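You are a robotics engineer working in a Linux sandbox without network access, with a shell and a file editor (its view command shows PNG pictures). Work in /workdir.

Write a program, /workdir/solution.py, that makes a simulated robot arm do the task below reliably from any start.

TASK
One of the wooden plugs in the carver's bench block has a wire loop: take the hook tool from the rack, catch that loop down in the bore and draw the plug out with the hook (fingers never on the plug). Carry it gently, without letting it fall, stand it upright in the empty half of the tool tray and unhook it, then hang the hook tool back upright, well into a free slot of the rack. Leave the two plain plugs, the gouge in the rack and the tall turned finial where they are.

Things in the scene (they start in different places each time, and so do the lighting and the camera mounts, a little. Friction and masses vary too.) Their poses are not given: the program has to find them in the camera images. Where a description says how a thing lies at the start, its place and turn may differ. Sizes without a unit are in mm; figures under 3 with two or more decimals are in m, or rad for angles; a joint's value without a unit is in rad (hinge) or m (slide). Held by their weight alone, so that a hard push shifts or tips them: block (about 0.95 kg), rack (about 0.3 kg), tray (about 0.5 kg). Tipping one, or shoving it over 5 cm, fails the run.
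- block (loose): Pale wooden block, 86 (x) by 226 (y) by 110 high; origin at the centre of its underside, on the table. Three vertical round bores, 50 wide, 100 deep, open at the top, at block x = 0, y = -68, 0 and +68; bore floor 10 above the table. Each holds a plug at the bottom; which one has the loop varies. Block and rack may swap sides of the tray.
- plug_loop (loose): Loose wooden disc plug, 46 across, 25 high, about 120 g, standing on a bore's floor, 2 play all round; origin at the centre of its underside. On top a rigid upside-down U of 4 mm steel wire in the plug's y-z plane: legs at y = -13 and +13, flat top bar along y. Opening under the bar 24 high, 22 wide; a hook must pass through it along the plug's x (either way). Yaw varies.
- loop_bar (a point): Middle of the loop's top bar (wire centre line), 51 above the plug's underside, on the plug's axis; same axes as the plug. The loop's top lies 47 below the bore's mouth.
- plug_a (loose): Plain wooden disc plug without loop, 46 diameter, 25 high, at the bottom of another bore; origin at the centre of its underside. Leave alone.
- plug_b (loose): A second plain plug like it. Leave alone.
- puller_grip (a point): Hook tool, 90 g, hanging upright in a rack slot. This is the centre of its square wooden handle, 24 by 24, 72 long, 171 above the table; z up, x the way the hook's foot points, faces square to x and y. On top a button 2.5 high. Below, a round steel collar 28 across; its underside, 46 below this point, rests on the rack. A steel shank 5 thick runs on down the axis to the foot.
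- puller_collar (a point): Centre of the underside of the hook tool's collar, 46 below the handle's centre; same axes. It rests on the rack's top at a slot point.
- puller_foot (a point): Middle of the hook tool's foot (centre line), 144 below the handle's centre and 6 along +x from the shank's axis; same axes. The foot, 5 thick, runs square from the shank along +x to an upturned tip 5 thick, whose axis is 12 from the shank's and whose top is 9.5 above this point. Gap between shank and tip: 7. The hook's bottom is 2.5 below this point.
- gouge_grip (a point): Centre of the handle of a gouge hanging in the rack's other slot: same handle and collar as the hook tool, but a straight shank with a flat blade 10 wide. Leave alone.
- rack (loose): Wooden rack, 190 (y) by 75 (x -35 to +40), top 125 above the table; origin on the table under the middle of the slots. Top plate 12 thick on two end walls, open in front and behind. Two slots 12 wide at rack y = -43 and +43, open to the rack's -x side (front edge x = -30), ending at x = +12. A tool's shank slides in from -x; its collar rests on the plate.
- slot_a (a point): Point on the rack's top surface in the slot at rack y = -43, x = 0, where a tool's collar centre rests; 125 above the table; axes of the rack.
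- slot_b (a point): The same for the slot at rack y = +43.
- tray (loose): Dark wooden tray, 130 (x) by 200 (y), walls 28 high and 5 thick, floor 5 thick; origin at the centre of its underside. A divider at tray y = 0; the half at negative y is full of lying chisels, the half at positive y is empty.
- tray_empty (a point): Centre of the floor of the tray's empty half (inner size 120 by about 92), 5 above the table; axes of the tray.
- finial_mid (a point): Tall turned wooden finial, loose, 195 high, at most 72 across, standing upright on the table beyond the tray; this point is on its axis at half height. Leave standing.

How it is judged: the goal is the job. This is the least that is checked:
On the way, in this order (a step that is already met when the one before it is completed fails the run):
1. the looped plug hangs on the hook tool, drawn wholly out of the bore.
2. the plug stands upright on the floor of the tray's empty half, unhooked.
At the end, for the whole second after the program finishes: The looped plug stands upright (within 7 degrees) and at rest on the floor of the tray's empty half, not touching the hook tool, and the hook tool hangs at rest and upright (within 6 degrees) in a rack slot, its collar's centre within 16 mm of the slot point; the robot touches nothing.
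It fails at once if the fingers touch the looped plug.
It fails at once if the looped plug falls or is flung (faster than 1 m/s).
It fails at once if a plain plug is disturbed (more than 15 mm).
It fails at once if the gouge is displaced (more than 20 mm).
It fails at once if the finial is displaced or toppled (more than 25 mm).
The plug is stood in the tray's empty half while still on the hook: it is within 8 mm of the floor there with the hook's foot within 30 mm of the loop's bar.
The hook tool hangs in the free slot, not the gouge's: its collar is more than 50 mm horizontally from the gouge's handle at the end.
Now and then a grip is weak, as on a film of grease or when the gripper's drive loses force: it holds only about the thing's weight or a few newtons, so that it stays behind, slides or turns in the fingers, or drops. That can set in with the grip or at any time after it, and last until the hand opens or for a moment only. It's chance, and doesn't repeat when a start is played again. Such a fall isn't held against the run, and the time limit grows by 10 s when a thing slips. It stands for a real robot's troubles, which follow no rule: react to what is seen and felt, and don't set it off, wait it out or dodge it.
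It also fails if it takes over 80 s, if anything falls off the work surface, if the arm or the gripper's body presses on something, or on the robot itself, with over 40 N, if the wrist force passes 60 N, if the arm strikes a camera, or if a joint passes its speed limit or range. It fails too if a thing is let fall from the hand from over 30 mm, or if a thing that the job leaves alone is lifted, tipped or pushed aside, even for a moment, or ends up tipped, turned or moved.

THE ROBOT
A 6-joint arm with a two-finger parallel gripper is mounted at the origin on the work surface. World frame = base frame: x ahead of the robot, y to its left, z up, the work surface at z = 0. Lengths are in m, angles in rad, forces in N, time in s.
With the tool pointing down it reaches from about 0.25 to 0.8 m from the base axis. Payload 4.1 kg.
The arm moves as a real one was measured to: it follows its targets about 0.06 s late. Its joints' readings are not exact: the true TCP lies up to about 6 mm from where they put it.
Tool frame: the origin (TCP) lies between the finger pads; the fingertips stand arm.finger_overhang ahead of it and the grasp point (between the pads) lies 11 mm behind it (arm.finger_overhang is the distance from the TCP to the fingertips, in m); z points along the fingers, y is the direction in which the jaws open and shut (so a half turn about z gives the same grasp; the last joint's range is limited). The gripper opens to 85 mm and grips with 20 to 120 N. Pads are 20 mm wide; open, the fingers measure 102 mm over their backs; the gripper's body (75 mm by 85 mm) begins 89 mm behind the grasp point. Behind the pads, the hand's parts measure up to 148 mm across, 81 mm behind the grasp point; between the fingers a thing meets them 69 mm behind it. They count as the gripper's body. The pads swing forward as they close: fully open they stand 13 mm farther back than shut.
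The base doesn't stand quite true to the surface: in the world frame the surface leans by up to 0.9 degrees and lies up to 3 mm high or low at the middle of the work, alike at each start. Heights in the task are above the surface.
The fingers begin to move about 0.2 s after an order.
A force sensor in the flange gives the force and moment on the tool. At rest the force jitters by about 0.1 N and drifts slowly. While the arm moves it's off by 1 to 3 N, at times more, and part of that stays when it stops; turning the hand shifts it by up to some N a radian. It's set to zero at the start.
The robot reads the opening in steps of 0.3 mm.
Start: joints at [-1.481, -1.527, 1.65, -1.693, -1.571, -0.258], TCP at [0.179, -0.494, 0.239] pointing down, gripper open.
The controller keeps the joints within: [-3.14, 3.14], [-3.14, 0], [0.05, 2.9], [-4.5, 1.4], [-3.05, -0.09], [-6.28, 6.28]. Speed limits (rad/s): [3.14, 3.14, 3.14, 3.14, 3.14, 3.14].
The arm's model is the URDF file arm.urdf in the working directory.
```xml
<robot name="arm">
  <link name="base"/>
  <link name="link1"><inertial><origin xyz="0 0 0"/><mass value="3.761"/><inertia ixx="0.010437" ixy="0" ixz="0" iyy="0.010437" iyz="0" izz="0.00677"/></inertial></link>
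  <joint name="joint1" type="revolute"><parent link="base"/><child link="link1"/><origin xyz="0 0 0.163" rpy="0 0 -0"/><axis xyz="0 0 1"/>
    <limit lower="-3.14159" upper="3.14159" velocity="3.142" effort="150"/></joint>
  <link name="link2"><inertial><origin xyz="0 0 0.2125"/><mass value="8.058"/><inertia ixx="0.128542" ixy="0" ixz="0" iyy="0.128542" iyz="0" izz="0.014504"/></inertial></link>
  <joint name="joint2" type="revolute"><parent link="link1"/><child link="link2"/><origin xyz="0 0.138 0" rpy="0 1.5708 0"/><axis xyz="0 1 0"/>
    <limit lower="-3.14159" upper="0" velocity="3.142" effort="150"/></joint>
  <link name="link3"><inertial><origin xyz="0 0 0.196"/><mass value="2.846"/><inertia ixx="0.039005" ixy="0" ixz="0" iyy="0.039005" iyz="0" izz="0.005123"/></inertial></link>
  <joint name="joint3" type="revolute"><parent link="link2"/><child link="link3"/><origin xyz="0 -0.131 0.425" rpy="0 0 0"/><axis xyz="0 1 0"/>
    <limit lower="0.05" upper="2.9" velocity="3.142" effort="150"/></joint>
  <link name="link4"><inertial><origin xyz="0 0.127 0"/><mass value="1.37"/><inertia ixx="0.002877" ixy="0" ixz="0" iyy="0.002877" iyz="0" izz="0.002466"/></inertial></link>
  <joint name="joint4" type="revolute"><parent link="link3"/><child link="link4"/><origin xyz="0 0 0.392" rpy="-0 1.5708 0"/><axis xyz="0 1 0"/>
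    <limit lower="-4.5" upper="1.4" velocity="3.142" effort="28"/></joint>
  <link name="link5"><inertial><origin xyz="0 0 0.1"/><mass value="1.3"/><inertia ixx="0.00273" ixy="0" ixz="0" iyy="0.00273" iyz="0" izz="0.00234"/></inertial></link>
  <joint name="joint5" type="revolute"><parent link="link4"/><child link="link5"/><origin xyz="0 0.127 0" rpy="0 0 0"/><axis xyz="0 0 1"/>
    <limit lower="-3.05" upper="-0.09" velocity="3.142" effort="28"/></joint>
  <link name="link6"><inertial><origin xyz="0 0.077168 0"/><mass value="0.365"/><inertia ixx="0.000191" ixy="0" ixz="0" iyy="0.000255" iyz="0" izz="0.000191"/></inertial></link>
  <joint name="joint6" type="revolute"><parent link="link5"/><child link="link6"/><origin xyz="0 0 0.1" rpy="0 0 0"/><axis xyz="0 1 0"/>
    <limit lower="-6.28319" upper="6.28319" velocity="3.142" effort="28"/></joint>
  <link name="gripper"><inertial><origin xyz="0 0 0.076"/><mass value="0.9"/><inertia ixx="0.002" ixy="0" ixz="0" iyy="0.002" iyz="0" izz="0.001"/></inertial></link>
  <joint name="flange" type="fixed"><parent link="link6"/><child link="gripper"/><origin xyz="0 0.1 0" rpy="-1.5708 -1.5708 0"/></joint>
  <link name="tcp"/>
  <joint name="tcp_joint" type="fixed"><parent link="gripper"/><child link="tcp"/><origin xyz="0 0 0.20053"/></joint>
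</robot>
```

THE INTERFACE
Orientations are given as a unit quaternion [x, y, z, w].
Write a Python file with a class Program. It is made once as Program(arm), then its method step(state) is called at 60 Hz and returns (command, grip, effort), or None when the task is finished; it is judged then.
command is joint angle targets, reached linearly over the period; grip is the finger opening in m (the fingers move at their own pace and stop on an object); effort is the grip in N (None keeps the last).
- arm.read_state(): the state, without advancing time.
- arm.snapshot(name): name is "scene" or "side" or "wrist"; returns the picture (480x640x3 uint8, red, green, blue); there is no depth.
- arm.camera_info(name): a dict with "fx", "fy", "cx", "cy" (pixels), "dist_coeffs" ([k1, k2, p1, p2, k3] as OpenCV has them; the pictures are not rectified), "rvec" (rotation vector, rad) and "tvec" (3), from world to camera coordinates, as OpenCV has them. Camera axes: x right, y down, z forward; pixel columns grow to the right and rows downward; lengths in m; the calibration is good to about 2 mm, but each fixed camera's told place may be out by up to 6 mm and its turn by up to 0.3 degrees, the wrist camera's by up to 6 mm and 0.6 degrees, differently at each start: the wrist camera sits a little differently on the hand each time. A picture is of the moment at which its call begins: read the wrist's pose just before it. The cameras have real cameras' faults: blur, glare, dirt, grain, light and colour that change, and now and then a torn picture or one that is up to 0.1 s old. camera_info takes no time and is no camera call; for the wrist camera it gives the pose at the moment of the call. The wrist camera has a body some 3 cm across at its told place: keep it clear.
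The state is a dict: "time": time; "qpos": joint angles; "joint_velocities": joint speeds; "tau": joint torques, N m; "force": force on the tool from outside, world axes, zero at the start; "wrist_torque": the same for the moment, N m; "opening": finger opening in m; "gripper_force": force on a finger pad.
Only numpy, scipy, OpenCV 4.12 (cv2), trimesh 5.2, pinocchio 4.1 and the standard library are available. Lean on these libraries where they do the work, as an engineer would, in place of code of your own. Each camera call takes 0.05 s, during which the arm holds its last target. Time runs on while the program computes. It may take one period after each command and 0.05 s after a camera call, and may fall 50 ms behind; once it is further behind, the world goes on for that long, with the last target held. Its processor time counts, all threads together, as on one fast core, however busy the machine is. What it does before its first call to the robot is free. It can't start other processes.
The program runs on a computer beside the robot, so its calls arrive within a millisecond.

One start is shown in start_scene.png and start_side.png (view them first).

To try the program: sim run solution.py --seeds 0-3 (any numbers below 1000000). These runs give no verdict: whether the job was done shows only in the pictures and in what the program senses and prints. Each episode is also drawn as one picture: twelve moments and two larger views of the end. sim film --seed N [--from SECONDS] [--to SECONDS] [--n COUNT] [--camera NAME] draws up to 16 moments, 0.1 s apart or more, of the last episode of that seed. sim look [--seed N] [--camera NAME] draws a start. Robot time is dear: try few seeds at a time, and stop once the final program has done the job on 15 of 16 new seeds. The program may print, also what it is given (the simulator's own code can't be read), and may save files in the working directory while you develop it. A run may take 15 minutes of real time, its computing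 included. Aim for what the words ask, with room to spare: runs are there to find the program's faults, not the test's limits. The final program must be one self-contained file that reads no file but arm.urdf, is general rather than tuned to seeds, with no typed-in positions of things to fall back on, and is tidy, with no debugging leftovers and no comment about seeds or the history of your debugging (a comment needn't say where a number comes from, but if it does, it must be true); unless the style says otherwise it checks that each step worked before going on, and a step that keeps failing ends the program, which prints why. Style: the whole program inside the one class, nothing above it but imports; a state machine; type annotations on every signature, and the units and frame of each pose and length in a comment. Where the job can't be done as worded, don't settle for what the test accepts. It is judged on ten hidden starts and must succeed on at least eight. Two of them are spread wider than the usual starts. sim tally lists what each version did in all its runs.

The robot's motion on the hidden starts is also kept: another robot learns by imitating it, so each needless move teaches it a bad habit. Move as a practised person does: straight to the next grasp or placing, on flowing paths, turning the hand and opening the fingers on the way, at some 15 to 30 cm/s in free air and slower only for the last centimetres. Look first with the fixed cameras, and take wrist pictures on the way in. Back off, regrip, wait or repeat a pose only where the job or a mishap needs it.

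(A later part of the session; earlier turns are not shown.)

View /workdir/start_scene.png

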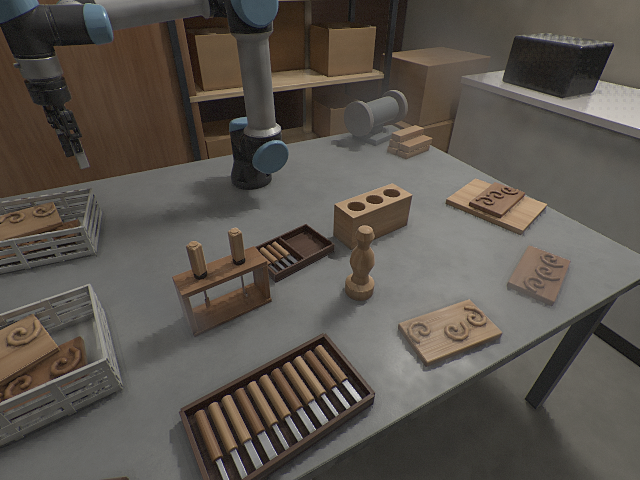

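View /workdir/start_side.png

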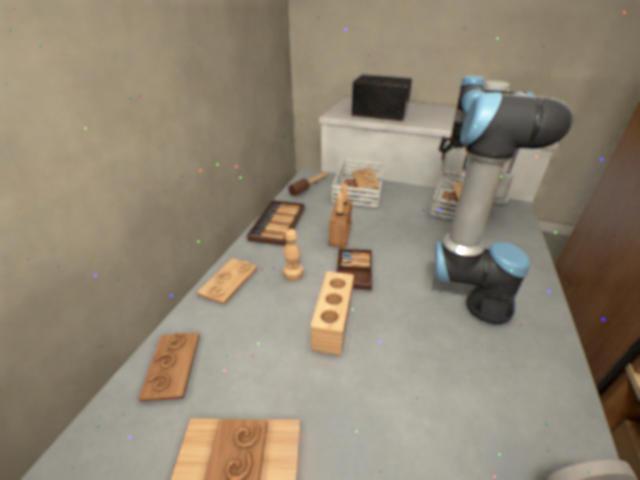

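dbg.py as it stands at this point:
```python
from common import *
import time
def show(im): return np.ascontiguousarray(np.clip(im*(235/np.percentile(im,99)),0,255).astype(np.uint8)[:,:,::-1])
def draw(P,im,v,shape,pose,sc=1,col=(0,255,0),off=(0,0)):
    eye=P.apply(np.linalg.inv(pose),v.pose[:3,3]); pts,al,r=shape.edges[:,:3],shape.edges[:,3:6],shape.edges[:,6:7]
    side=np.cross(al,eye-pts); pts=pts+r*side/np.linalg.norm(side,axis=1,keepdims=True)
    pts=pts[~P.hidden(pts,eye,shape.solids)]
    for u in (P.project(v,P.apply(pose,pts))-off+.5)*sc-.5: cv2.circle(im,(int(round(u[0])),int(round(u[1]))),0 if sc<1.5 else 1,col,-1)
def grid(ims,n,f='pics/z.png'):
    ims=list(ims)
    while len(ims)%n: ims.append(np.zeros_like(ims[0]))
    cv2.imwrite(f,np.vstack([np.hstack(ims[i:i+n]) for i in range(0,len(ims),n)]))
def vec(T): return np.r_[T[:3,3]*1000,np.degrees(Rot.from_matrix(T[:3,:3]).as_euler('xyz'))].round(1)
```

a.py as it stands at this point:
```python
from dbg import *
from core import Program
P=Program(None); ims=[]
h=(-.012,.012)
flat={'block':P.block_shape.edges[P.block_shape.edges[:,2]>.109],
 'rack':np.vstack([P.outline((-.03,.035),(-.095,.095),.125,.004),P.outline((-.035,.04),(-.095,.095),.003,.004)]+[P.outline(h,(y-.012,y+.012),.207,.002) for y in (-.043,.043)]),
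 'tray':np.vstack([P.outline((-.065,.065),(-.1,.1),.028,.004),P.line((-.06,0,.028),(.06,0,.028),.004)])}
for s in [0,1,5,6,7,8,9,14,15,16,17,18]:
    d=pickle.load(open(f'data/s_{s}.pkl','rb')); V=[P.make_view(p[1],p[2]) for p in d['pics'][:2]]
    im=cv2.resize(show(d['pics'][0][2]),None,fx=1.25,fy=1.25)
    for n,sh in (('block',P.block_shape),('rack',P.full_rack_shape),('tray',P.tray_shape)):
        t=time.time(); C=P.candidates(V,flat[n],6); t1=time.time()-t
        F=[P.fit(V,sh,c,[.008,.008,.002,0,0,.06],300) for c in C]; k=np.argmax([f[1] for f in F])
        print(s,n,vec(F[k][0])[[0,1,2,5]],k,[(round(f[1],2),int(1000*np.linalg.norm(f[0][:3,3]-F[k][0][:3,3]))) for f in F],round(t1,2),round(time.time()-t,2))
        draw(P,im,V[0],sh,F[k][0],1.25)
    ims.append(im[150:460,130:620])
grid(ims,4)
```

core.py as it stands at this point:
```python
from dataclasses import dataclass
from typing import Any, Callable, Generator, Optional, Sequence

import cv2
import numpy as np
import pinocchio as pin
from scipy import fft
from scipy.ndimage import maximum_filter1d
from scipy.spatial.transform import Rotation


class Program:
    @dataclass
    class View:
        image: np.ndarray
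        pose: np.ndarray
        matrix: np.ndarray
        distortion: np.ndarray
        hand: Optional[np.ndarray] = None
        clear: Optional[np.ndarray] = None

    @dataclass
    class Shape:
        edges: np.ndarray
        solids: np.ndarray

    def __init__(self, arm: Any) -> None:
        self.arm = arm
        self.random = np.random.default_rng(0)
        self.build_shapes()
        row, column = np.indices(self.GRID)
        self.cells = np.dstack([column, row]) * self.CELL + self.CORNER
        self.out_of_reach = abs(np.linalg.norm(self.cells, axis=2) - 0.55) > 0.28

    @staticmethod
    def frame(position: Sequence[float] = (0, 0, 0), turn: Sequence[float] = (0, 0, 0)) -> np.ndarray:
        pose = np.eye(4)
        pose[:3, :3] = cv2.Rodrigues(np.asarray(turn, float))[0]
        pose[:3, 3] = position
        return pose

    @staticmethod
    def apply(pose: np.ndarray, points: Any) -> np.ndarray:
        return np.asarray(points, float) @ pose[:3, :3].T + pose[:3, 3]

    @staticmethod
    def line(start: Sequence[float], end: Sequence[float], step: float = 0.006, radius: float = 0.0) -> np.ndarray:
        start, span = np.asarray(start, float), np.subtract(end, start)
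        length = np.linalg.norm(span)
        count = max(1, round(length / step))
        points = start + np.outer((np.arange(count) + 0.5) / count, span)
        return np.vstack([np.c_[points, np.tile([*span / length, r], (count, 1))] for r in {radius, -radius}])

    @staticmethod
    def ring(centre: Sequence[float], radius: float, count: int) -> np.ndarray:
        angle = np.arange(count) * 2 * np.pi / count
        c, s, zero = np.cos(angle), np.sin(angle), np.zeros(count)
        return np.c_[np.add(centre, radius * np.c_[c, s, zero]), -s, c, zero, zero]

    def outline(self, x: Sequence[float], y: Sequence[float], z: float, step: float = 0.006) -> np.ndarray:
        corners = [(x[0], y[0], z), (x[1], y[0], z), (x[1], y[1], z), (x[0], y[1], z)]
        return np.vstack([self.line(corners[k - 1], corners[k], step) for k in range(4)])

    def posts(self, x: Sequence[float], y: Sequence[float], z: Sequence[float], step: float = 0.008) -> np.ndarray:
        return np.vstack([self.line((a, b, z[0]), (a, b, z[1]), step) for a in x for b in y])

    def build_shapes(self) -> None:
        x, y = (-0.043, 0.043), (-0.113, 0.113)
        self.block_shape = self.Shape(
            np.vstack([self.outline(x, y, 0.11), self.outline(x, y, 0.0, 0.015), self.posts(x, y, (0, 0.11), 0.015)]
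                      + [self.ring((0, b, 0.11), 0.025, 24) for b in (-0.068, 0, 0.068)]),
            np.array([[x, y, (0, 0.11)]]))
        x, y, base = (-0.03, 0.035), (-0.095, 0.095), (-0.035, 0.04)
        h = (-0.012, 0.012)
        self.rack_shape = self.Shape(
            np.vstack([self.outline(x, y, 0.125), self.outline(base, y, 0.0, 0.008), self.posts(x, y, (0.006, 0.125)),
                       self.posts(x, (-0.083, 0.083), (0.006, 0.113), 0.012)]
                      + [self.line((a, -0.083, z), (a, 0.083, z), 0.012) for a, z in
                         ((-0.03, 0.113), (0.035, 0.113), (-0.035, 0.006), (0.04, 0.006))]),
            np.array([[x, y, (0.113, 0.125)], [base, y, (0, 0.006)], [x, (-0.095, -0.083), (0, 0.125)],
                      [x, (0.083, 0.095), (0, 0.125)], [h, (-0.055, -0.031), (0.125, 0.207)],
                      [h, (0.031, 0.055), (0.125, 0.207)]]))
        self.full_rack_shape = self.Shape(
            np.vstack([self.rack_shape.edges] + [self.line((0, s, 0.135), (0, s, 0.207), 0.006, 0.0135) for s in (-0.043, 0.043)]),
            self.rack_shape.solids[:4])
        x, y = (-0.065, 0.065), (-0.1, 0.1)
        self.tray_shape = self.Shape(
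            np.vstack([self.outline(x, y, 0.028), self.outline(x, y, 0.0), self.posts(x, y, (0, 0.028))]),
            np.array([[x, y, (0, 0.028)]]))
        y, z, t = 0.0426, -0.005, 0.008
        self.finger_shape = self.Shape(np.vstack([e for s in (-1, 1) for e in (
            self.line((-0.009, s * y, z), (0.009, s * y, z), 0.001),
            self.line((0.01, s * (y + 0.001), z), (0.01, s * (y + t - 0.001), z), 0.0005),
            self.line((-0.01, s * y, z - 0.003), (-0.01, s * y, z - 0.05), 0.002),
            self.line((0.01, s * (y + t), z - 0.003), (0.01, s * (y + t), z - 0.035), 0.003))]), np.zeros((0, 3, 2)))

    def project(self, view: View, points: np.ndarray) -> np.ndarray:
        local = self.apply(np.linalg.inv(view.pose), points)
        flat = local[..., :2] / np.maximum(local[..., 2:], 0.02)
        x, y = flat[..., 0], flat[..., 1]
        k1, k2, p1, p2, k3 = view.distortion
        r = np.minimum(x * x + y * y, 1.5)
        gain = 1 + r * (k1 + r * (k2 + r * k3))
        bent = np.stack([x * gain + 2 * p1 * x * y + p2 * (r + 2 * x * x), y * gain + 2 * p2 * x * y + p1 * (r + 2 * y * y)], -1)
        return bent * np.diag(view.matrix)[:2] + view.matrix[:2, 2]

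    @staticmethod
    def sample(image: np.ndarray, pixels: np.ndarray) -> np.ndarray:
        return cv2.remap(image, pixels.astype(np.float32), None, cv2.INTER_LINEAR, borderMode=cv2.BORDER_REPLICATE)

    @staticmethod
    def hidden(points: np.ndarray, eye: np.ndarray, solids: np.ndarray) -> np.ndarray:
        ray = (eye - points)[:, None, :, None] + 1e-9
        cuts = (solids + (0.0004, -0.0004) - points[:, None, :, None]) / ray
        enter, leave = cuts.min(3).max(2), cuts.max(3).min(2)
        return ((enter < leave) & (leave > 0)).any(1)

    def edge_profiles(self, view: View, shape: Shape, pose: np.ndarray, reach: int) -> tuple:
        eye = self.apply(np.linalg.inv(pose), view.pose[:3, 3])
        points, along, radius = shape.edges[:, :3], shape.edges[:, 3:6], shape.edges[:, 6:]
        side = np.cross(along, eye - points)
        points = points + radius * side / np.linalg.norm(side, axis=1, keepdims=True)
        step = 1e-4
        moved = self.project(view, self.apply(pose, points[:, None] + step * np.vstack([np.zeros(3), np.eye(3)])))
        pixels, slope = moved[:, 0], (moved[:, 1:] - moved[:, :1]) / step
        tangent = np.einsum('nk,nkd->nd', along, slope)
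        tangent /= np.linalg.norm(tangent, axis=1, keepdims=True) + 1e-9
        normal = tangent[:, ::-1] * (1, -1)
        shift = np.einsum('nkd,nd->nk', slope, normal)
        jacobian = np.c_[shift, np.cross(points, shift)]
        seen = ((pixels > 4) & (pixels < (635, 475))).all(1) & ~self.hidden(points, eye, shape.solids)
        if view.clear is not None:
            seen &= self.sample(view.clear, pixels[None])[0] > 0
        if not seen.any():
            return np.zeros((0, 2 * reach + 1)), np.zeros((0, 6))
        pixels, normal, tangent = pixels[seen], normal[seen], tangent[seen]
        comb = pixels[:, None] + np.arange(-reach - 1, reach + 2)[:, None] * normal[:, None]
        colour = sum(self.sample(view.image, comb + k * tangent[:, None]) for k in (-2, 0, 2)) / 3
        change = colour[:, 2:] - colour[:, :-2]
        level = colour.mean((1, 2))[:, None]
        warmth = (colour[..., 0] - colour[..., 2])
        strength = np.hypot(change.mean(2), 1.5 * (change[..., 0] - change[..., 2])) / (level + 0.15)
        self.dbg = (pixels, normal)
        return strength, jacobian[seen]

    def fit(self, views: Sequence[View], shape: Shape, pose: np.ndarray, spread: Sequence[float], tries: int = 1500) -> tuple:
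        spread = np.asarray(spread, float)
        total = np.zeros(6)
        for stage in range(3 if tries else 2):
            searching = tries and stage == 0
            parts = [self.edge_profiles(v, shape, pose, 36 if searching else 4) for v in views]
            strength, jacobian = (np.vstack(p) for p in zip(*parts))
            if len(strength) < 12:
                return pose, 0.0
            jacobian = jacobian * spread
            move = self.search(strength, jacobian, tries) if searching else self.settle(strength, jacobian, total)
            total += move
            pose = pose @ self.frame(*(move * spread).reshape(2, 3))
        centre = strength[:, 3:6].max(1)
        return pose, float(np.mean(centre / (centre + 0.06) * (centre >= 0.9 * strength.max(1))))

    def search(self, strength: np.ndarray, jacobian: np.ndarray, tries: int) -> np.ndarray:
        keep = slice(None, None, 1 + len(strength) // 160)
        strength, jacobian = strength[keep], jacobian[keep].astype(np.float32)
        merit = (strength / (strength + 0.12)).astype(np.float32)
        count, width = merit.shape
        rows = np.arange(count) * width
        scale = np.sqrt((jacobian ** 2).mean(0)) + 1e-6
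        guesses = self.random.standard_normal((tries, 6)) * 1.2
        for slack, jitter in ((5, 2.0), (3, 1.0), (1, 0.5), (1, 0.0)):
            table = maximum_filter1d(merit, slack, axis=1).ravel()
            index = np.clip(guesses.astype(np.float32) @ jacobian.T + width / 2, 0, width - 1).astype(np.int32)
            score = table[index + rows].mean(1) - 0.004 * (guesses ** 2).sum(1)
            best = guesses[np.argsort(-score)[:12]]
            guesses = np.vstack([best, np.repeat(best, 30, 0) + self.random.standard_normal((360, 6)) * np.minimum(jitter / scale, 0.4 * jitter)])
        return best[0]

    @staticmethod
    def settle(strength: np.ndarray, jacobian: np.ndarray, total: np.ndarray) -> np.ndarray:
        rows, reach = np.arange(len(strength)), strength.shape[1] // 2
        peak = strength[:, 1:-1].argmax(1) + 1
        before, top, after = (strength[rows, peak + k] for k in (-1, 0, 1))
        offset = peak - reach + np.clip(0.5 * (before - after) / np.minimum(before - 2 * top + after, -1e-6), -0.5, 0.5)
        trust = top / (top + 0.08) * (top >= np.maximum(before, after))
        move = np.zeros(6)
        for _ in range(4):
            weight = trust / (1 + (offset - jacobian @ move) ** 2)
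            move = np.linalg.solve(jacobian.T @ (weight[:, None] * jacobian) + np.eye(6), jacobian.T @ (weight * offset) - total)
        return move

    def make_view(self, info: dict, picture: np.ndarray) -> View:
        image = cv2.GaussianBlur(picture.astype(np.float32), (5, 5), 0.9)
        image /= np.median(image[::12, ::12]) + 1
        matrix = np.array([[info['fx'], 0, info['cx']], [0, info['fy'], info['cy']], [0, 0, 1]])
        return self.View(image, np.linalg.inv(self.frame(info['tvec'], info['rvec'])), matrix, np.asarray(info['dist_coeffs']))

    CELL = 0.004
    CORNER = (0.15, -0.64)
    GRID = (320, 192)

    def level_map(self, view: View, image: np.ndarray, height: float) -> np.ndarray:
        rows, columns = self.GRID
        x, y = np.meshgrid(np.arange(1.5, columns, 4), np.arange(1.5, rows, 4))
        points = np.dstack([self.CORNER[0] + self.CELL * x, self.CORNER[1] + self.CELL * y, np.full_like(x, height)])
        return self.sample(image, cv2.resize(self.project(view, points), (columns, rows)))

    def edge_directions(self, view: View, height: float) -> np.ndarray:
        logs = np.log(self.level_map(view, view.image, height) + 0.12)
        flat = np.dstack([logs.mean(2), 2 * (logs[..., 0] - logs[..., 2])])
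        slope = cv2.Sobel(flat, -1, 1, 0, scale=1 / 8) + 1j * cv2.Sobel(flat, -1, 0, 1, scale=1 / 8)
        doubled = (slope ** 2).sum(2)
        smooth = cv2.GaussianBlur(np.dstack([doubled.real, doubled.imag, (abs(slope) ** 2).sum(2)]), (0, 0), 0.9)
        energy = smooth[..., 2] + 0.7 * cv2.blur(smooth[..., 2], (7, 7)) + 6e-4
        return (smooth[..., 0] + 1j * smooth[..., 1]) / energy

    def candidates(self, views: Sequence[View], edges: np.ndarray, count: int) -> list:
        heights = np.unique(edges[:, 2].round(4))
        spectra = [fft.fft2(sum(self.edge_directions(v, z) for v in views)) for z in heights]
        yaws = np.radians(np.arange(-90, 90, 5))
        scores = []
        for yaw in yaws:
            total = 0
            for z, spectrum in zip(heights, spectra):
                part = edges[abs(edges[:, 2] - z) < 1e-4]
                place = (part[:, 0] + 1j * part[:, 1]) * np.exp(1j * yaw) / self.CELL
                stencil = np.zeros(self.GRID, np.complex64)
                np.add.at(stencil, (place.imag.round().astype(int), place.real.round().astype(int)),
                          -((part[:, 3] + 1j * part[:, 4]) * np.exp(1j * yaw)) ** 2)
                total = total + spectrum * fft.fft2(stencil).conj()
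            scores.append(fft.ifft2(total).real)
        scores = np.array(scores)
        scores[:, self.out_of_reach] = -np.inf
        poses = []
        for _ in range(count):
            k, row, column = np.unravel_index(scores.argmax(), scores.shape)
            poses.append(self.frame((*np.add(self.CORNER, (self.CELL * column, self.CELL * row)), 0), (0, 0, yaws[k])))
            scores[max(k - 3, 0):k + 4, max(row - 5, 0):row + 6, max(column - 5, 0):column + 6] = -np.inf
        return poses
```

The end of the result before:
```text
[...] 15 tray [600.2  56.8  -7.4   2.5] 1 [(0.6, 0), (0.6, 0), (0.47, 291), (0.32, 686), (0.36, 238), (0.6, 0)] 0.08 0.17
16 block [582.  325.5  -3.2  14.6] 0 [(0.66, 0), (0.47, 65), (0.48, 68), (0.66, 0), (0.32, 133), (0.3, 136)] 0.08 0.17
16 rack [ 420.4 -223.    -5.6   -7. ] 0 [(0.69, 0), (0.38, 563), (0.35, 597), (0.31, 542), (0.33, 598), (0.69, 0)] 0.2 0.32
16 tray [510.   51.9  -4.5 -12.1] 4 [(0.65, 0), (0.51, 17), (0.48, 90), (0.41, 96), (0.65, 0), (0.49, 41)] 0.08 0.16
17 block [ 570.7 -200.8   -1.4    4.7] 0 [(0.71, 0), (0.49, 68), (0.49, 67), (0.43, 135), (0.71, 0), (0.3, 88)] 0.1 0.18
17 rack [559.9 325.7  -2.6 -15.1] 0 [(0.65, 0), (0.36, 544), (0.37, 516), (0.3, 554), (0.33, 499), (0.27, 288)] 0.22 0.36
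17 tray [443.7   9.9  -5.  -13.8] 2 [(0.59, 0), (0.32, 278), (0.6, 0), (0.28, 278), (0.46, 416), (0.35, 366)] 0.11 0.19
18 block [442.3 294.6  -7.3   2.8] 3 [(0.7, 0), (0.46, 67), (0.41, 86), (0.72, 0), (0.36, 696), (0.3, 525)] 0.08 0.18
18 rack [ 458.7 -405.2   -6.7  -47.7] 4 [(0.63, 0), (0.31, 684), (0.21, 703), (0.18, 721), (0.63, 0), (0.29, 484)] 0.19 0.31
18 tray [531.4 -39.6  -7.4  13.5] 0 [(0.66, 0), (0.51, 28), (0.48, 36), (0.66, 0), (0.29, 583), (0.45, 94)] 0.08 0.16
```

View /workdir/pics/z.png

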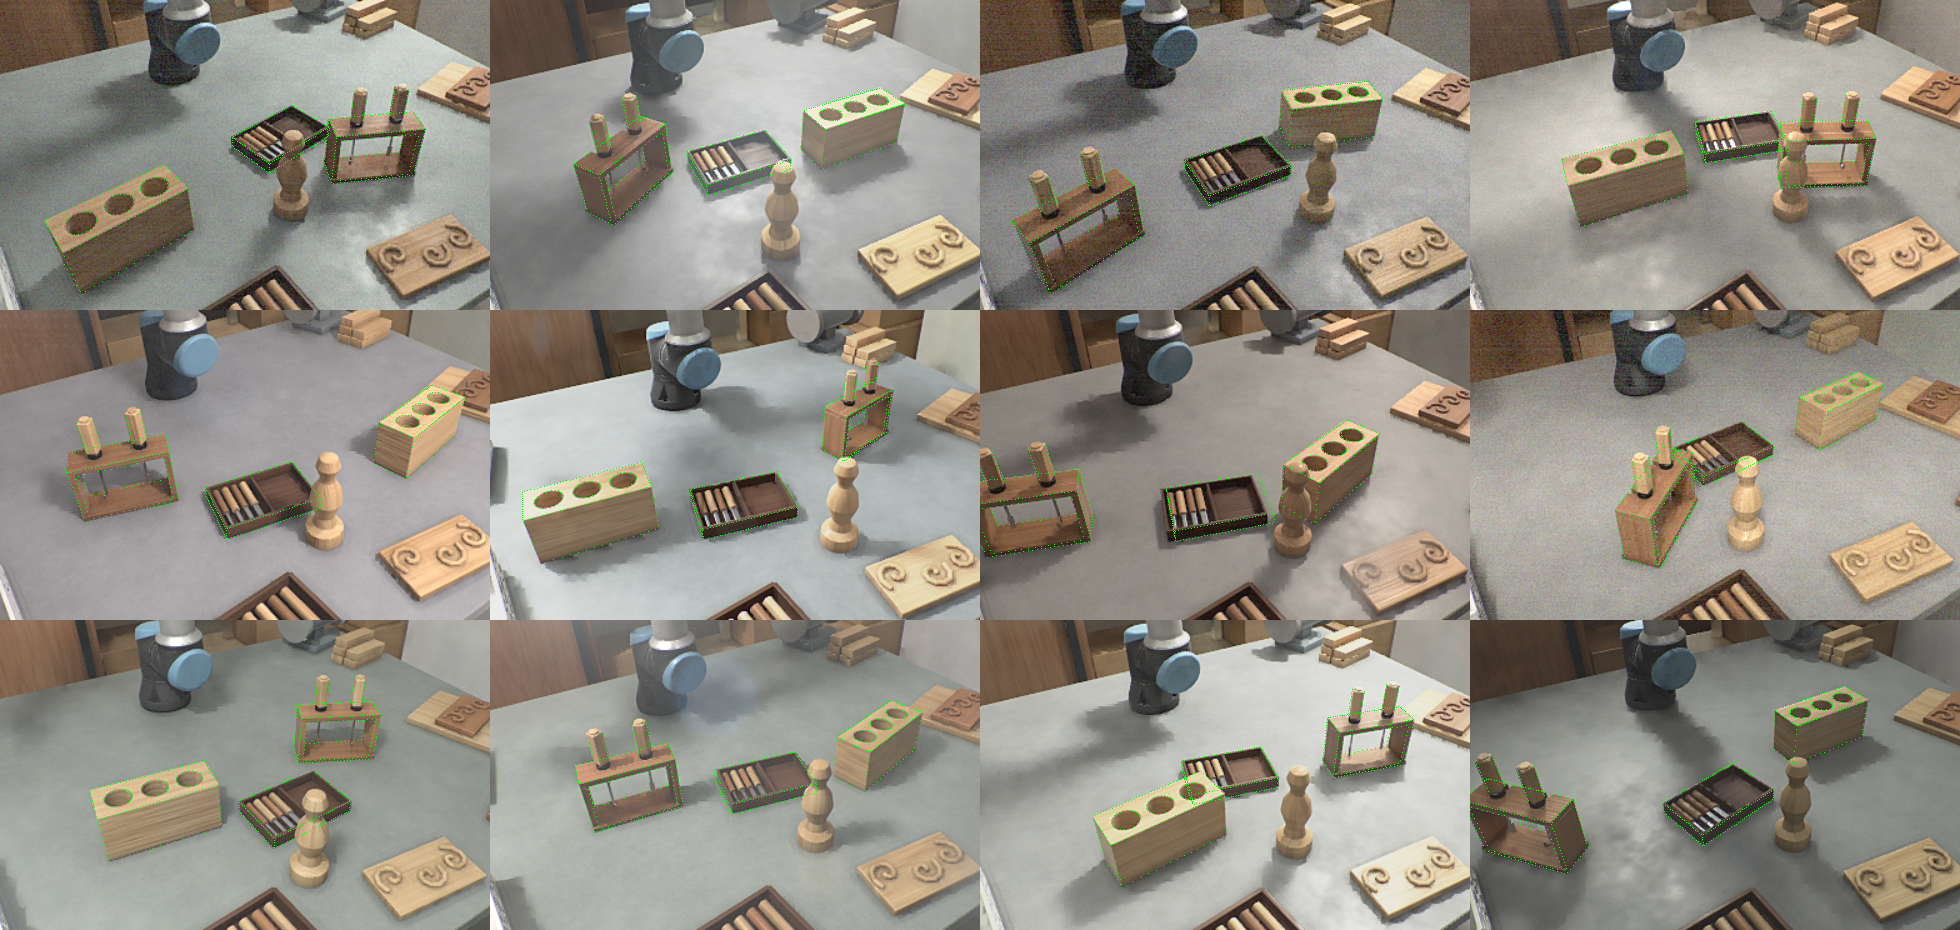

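```bash
cd /workdir; python3 - <<'E'
s=open('core.py').read()
s=s.replace("        y, z, t = 0.0426","""        c, r, top = 0.009, 0.003, 0.033
        corners = [(-c, -c), (c, -c), (c, c), (-c, c)]
        handle = [self.line((*p, -0.033), (*p, top), 0.005, r) for p in corners]
        handle += [self.line((*corners[k - 1], top), (*corners[k], top), 0.002, r) for k in range(4)]
        self.handle_shape = self.Shape(np.vstack(handle + [self.ring((0, 0, -0.046), 0.014, 32)]), np.array(
            [[h, (-c, c), (-0.045, top)], [(-c, c), h, (-0.045, top)], [(-c, c), (-c, c), (0, 0.036)]]))
        y, z, t = 0.0426""")
open('core.py','w').write(s)
E
cat > a.py <<'E'
from dbg import *
from core import Program
P=Program(None); mv=P.make_view
ims=[];strips=[]
for f,ks in [('v_5',[1]),('w_5',[0,1]),('v_6',[1]),('v_7',[1]),('w_17',[0,1])]:
    d=pickle.load(open(f'data/{f}.pkl','rb'))
    n,i,im,st=d['pics'][2]; T=fk(st['qpos']); pose,q=P.fit([mv(i,im)],P.finger_shape,T,[.004]*3+[.006]*3,6000)
    D=np.linalg.inv(pose)@T
    for k in ks:
        n,i,im,st=d['pics'][3+k]
        v=mv(i,im); T=fk(st['qpos']); v.pose=T@D@np.linalg.inv(T)@v.pose; o=d['rack']
        rack,q=P.fit([v],P.rack_shape,P.frame((o[0],o[1],-.004),(0,0,o[2])),[.007,.007,.004,.008,.008,.04],4000); print(f,k,vec(rack),q)
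        c=P.project(v,P.apply(rack,(0,0,.12))).astype(int)-(160,160)
        im=cv2.resize(show(im)[c[1]:c[1]+320,c[0]:c[0]+320],None,fx=1.5,fy=1.5,interpolation=cv2.INTER_CUBIC)
        for y in (-.043,.043):
            F=[P.fit([v],P.handle_shape,rack@P.frame((0,y,.171),(0,0,a)),[.004,.002,.001,.004,.004,.12],300) for a in np.radians([-36,-18,0,18,36])]
            h,q=max(F,key=lambda f:f[1]); print('   ',vec(np.linalg.inv(rack)@h),[round(f[1],2) for f in F])
            draw(P,im,v,P.handle_shape,h,1.5,off=c)
            if f[0]=='w':
                base=P.apply(rack,(np.linalg.inv(rack)@h)[:3,3]*[1,1,0]); up=rack[:3,2]; sd=np.cross(up,v.pose[:3,3]-base); sd/=np.linalg.norm(sd)
                a,z=np.meshgrid(np.arange(-100,101)*2e-4,np.arange(500,50,-1)*2e-4)
                w=P.sample(v.image,P.project(v,base+a[...,None]*sd+z[...,None]*up))
                ch=(w[...,0]-w[...,2])/(w.sum(2)+.1)
                strips.append(np.vstack([show(w),cv2.cvtColor(np.clip(ch*600+40,0,255).astype(np.uint8),cv2.COLOR_GRAY2BGR)]))
        ims.append(im)
grid(ims,4); grid(strips,8,'pics/z2.png')
E
python3 a.py
```

View /workdir/pics/z.png

View /workdir/pics/z2.png

```text
v_5 1 [ 568.  -337.7   -3.7   -0.2   -0.    13.8] 0.7470393180847168
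    [ -0.9 -41.9 170.1   0.2  -0.1   3.2] [0.3, 0.49, 0.57, 0.56, 0.36]
    [  0.1  42.4 170.9   0.   -0.  -11.1] [0.32, 0.46, 0.44, 0.45, 0.42]
w_5 0 [ 570.9 -337.5   -3.1   -0.2   -1.1   13.6] 0.6437397003173828
    [  0.8 -42.8 172.3   0.1   0.    3.3] [0.54, 0.64, 0.69, 0.63, 0.55]
    [  0.4  44.1 172.1  -0.1   0.  -14.8] [0.41, 0.51, 0.47, 0.47, 0.44]
w_5 1 [ 571.3 -337.    -2.5   -0.    -1.4   13.9] 0.6964994668960571
    [ -0.4 -43.1 173.    0.2   0.1  -3.5] [0.53, 0.55, 0.52, 0.54, 0.54]
    [  0.4  43.2 172.1  -0.1   0.  -36.2] [0.41, 0.39, 0.3, 0.41, 0.4]
v_6 1 [620.3 187.1  -4.7  -0.2  -0.  -29.1] 0.7253014445304871
    [ -2.7 -43.6 170.5   0.1  -0.2  16.8] [0.3, 0.35, 0.49, 0.52, 0.39]
    [ -3.7  42.5 170.8   0.2  -0.1   5.5] [0.31, 0.45, 0.54, 0.54, 0.44]
v_7 1 [ 409.  -260.1   -4.9    0.    -0.1  -14.8] 0.7389213442802429
    [  1.7 -43.4 171.1  -0.   -0.  -21.4] [0.35, 0.36, 0.33, 0.23, 0.23]
    [ -1.9  42.6 170.9   0.1  -0.1 -21.5] [0.5, 0.5, 0.36, 0.34, 0.48]
w_17 0 [557.3 327.7  -8.7  -0.2  -0.9 -15.2] 0.6609443426132202
    [  2.9 -42.3 171.   -0.   -0.  -27.9] [0.79, 0.79, 0.66, 0.56, 0.76]
    [  0.8  45.1 171.6  -0.1   0.   40.4] [0.41, 0.46, 0.3, 0.43, 0.47]
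w_17 1 [557.8 327.6  -8.   -0.2  -1.  -15. ] 0.7051951289176941
    [  1.9 -42.4 172.6  -0.1  -0.  -36.7] [0.73, 0.71, 0.56, 0.38, 0.69]
    [  3.   44.5 169.5   0.1  -0.2 -43.5] [0.44, 0.35, 0.33, 0.4, 0.37]
```

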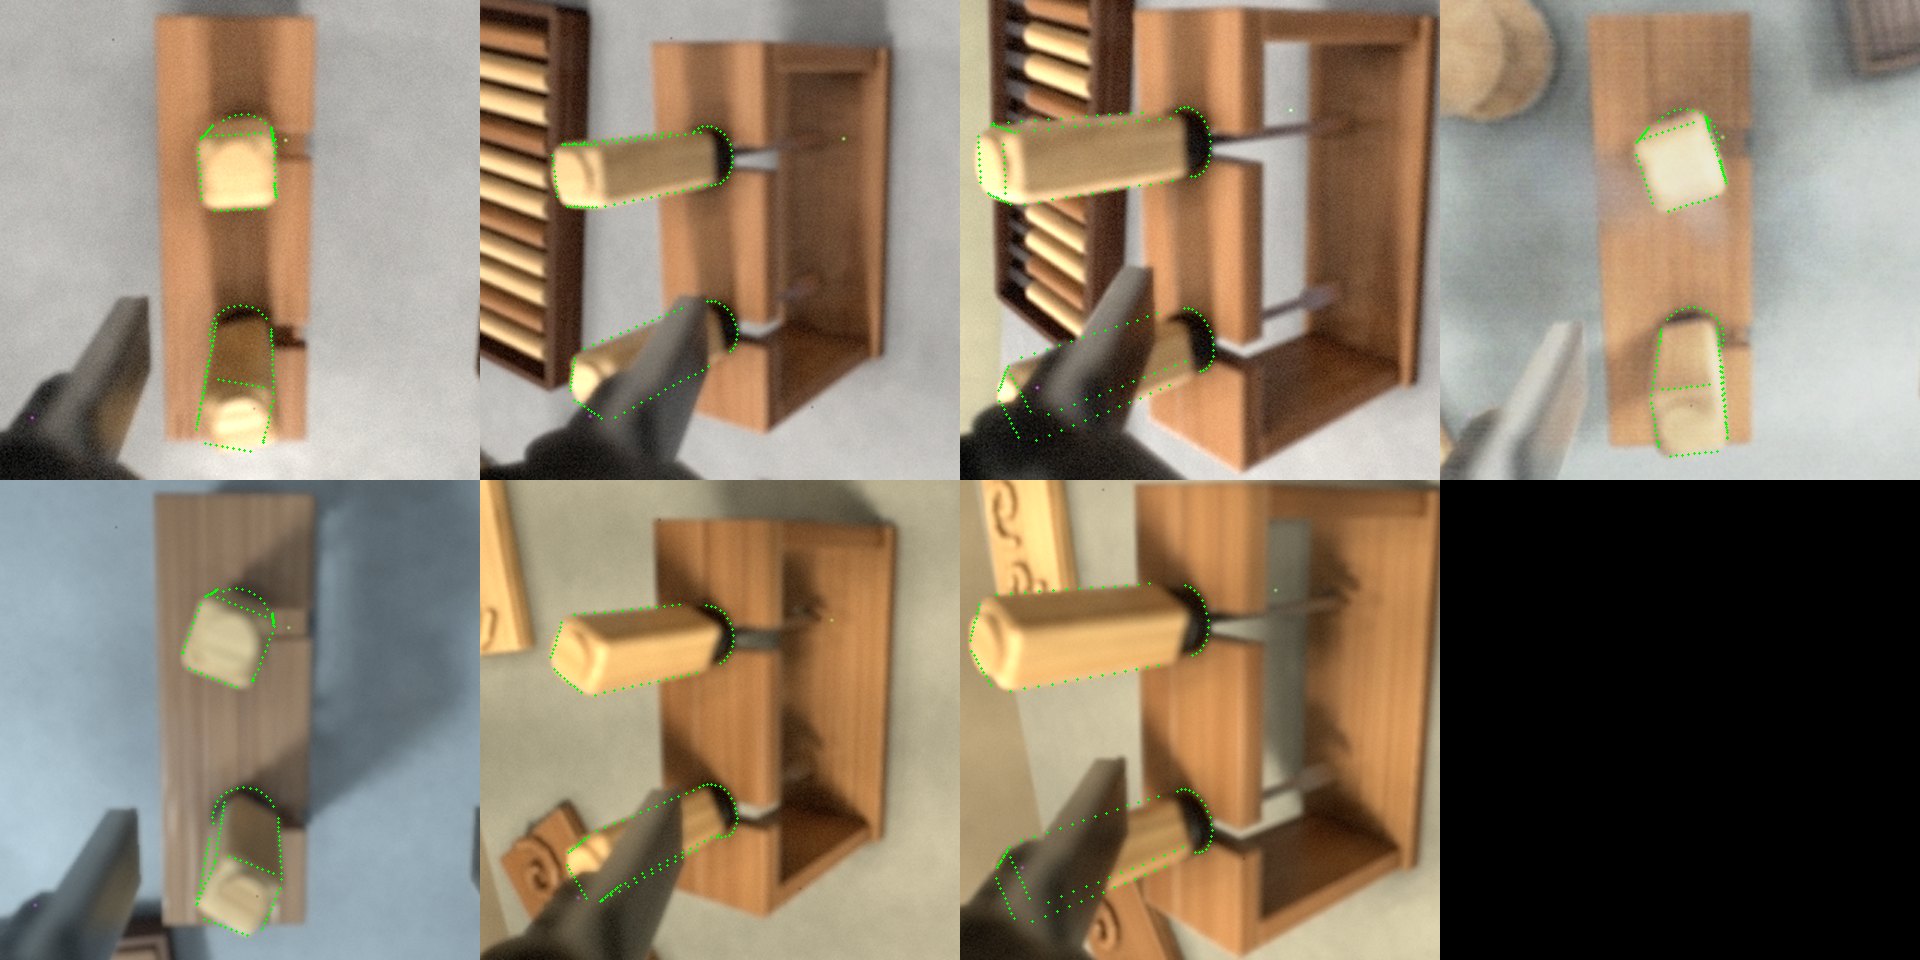

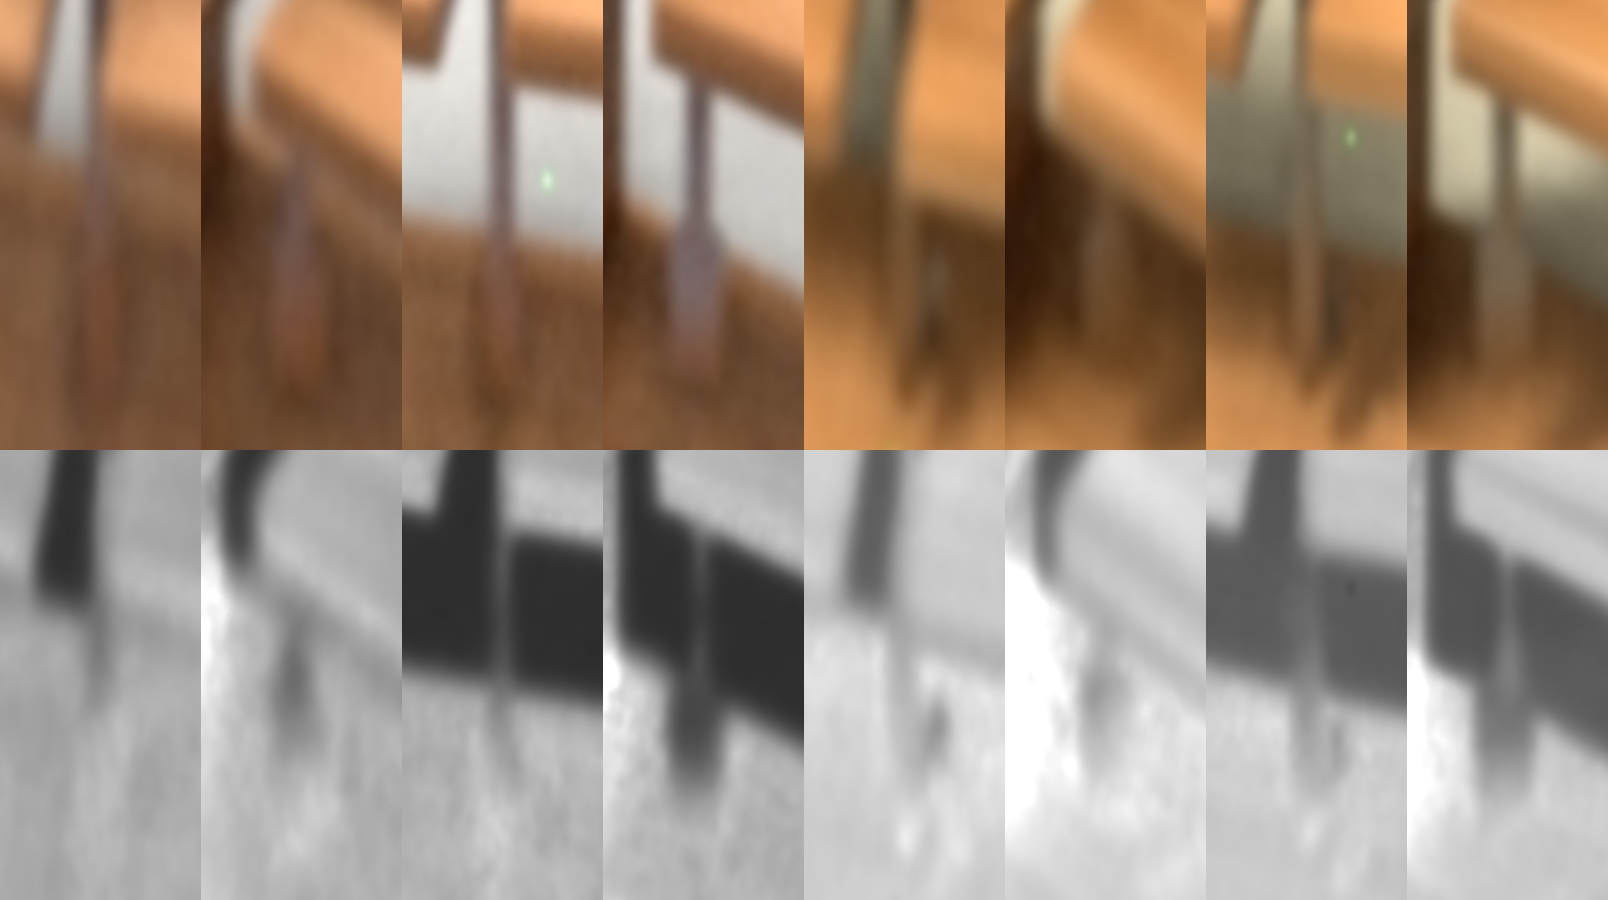

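```bash
cd /workdir; sed -i 's/0\.006))\]),/0.008))]),/; s/(-0.035, 0.006)/(-0.035, 0.008)/; s/(0, 0.006)\]/(0, 0.008)]/; s/(0.006, 0.125)/(0.008, 0.125)/; s/(0.006, 0.113)/(0.008, 0.113)/' core.py; grep -n "0.008" core.py | head -12; cat > a.py <<'E'
from dbg import *
from core import Program
P=Program(None); mv=P.make_view
ims=[];strips=[]
for f,ks in [('v_5',[4,5]),('v_6',[4,5]),('v_7',[4,5]),('w_5',[0,1,2,3]),('w_17',[0,1,2,3])]:
    d=pickle.load(open(f'data/{f}.pkl','rb'))
    n,i,im,st=d['pics'][2]; T=fk(st['qpos']); pose,q=P.fit([mv(i,im)],P.finger_shape,T,[.004]*3+[.006]*3,6000)
    D=np.linalg.inv(pose)@T
    for k in ks:
        n,i,im,st=d['pics'][3+k]
        v=mv(i,im); T=fk(st['qpos']); v.pose=T@D@np.linalg.inv(T)@v.pose
        o,sh=(d['rack'],P.rack_shape) if k<4 else (d['block'],P.block_shape)
        b,q=P.fit([v],sh,P.frame((o[0],o[1],-.004),(0,0,o[2])),[.007,.007,.004,.008,.008,.04],4000); print(f,k,vec(b),q)
        if k<4: continue
        x,y=np.meshgrid(np.arange(-400,401)*2.5e-4,np.arange(-120,121)*2.5e-4)
        w=P.sample(v.image,P.project(v,P.apply(b,np.dstack([y,x,0*x+.061]))))
        g=lambda a: cv2.cvtColor(np.clip(a,0,255).astype(np.uint8),cv2.COLOR_GRAY2BGR)
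        ims+= [np.clip(w[...,::-1]*300,0,255).astype(np.uint8), g(128+600*(w[...,2]-.45*w[...,0]))]
grid(ims,2)
E
python3 a.py
```

View /workdir/pics/z.png

```text
64:    def posts(self, x: Sequence[float], y: Sequence[float], z: Sequence[float], step: float = 0.008) -> np.ndarray:
76:            np.vstack([self.outline(x, y, 0.125), self.outline(base, y, 0.0, 0.008), self.posts(x, y, (0.008, 0.125)),
77:                       self.posts(x, (-0.083, 0.083), (0.008, 0.113), 0.012)]
79:                         ((-0.03, 0.113), (0.035, 0.113), (-0.035, 0.008), (0.04, 0.008))]),
80:            np.array([[x, y, (0.113, 0.125)], [base, y, (0, 0.008)], [x, (-0.095, -0.083), (0, 0.125)],
96:        y, z, t = 0.0426, -0.005, 0.008
v_5 4 [485.  280.2  -5.7  -0.5  -0.1 -18. ] 0.7976239919662476
v_5 5 [485.9 280.5  -5.2  -0.4  -1.  -18. ] 0.7434920072555542
v_6 4 [ 464.1 -200.    -3.5   -0.4   -0.1   -6.7] 0.7140980958938599
v_6 5 [ 463.9 -199.7   -3.9   -0.2   -0.3   -6.7] 0.6305126547813416
v_7 4 [615.8 364.   -4.9  -0.2   0.1  13.3] 0.7396929860115051
v_7 5 [616.2 365.2  -5.6   0.2  -0.2  13.3] 0.7541195750236511
w_5 0 [ 571.  -337.5   -3.1   -0.2   -1.2   13.6] 0.6358919739723206
w_5 1 [ 570.8 -337.2   -2.6   -0.1   -1.1   13.8] 0.7189281582832336
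w_5 2 [ 569.5 -336.8   -3.1    0.1   -1.    14.1] 0.6173222661018372
w_5 3 [ 569.9 -336.7   -2.7    0.    -1.2   13.9] 0.6081728339195251
w_17 0 [556.6 327.6  -8.5  -0.3  -0.7 -15.3] 0.6662275791168213
w_17 1 [557.3 327.5  -8.   -0.3  -0.8 -15.1] 0.7169865965843201
w_17 2 [556.2 329.2  -8.7   0.   -0.6 -14.8] 0.6178725361824036
w_17 3 [556.8 328.7  -8.3  -0.   -0.7 -14.7] 0.6278074979782104
```

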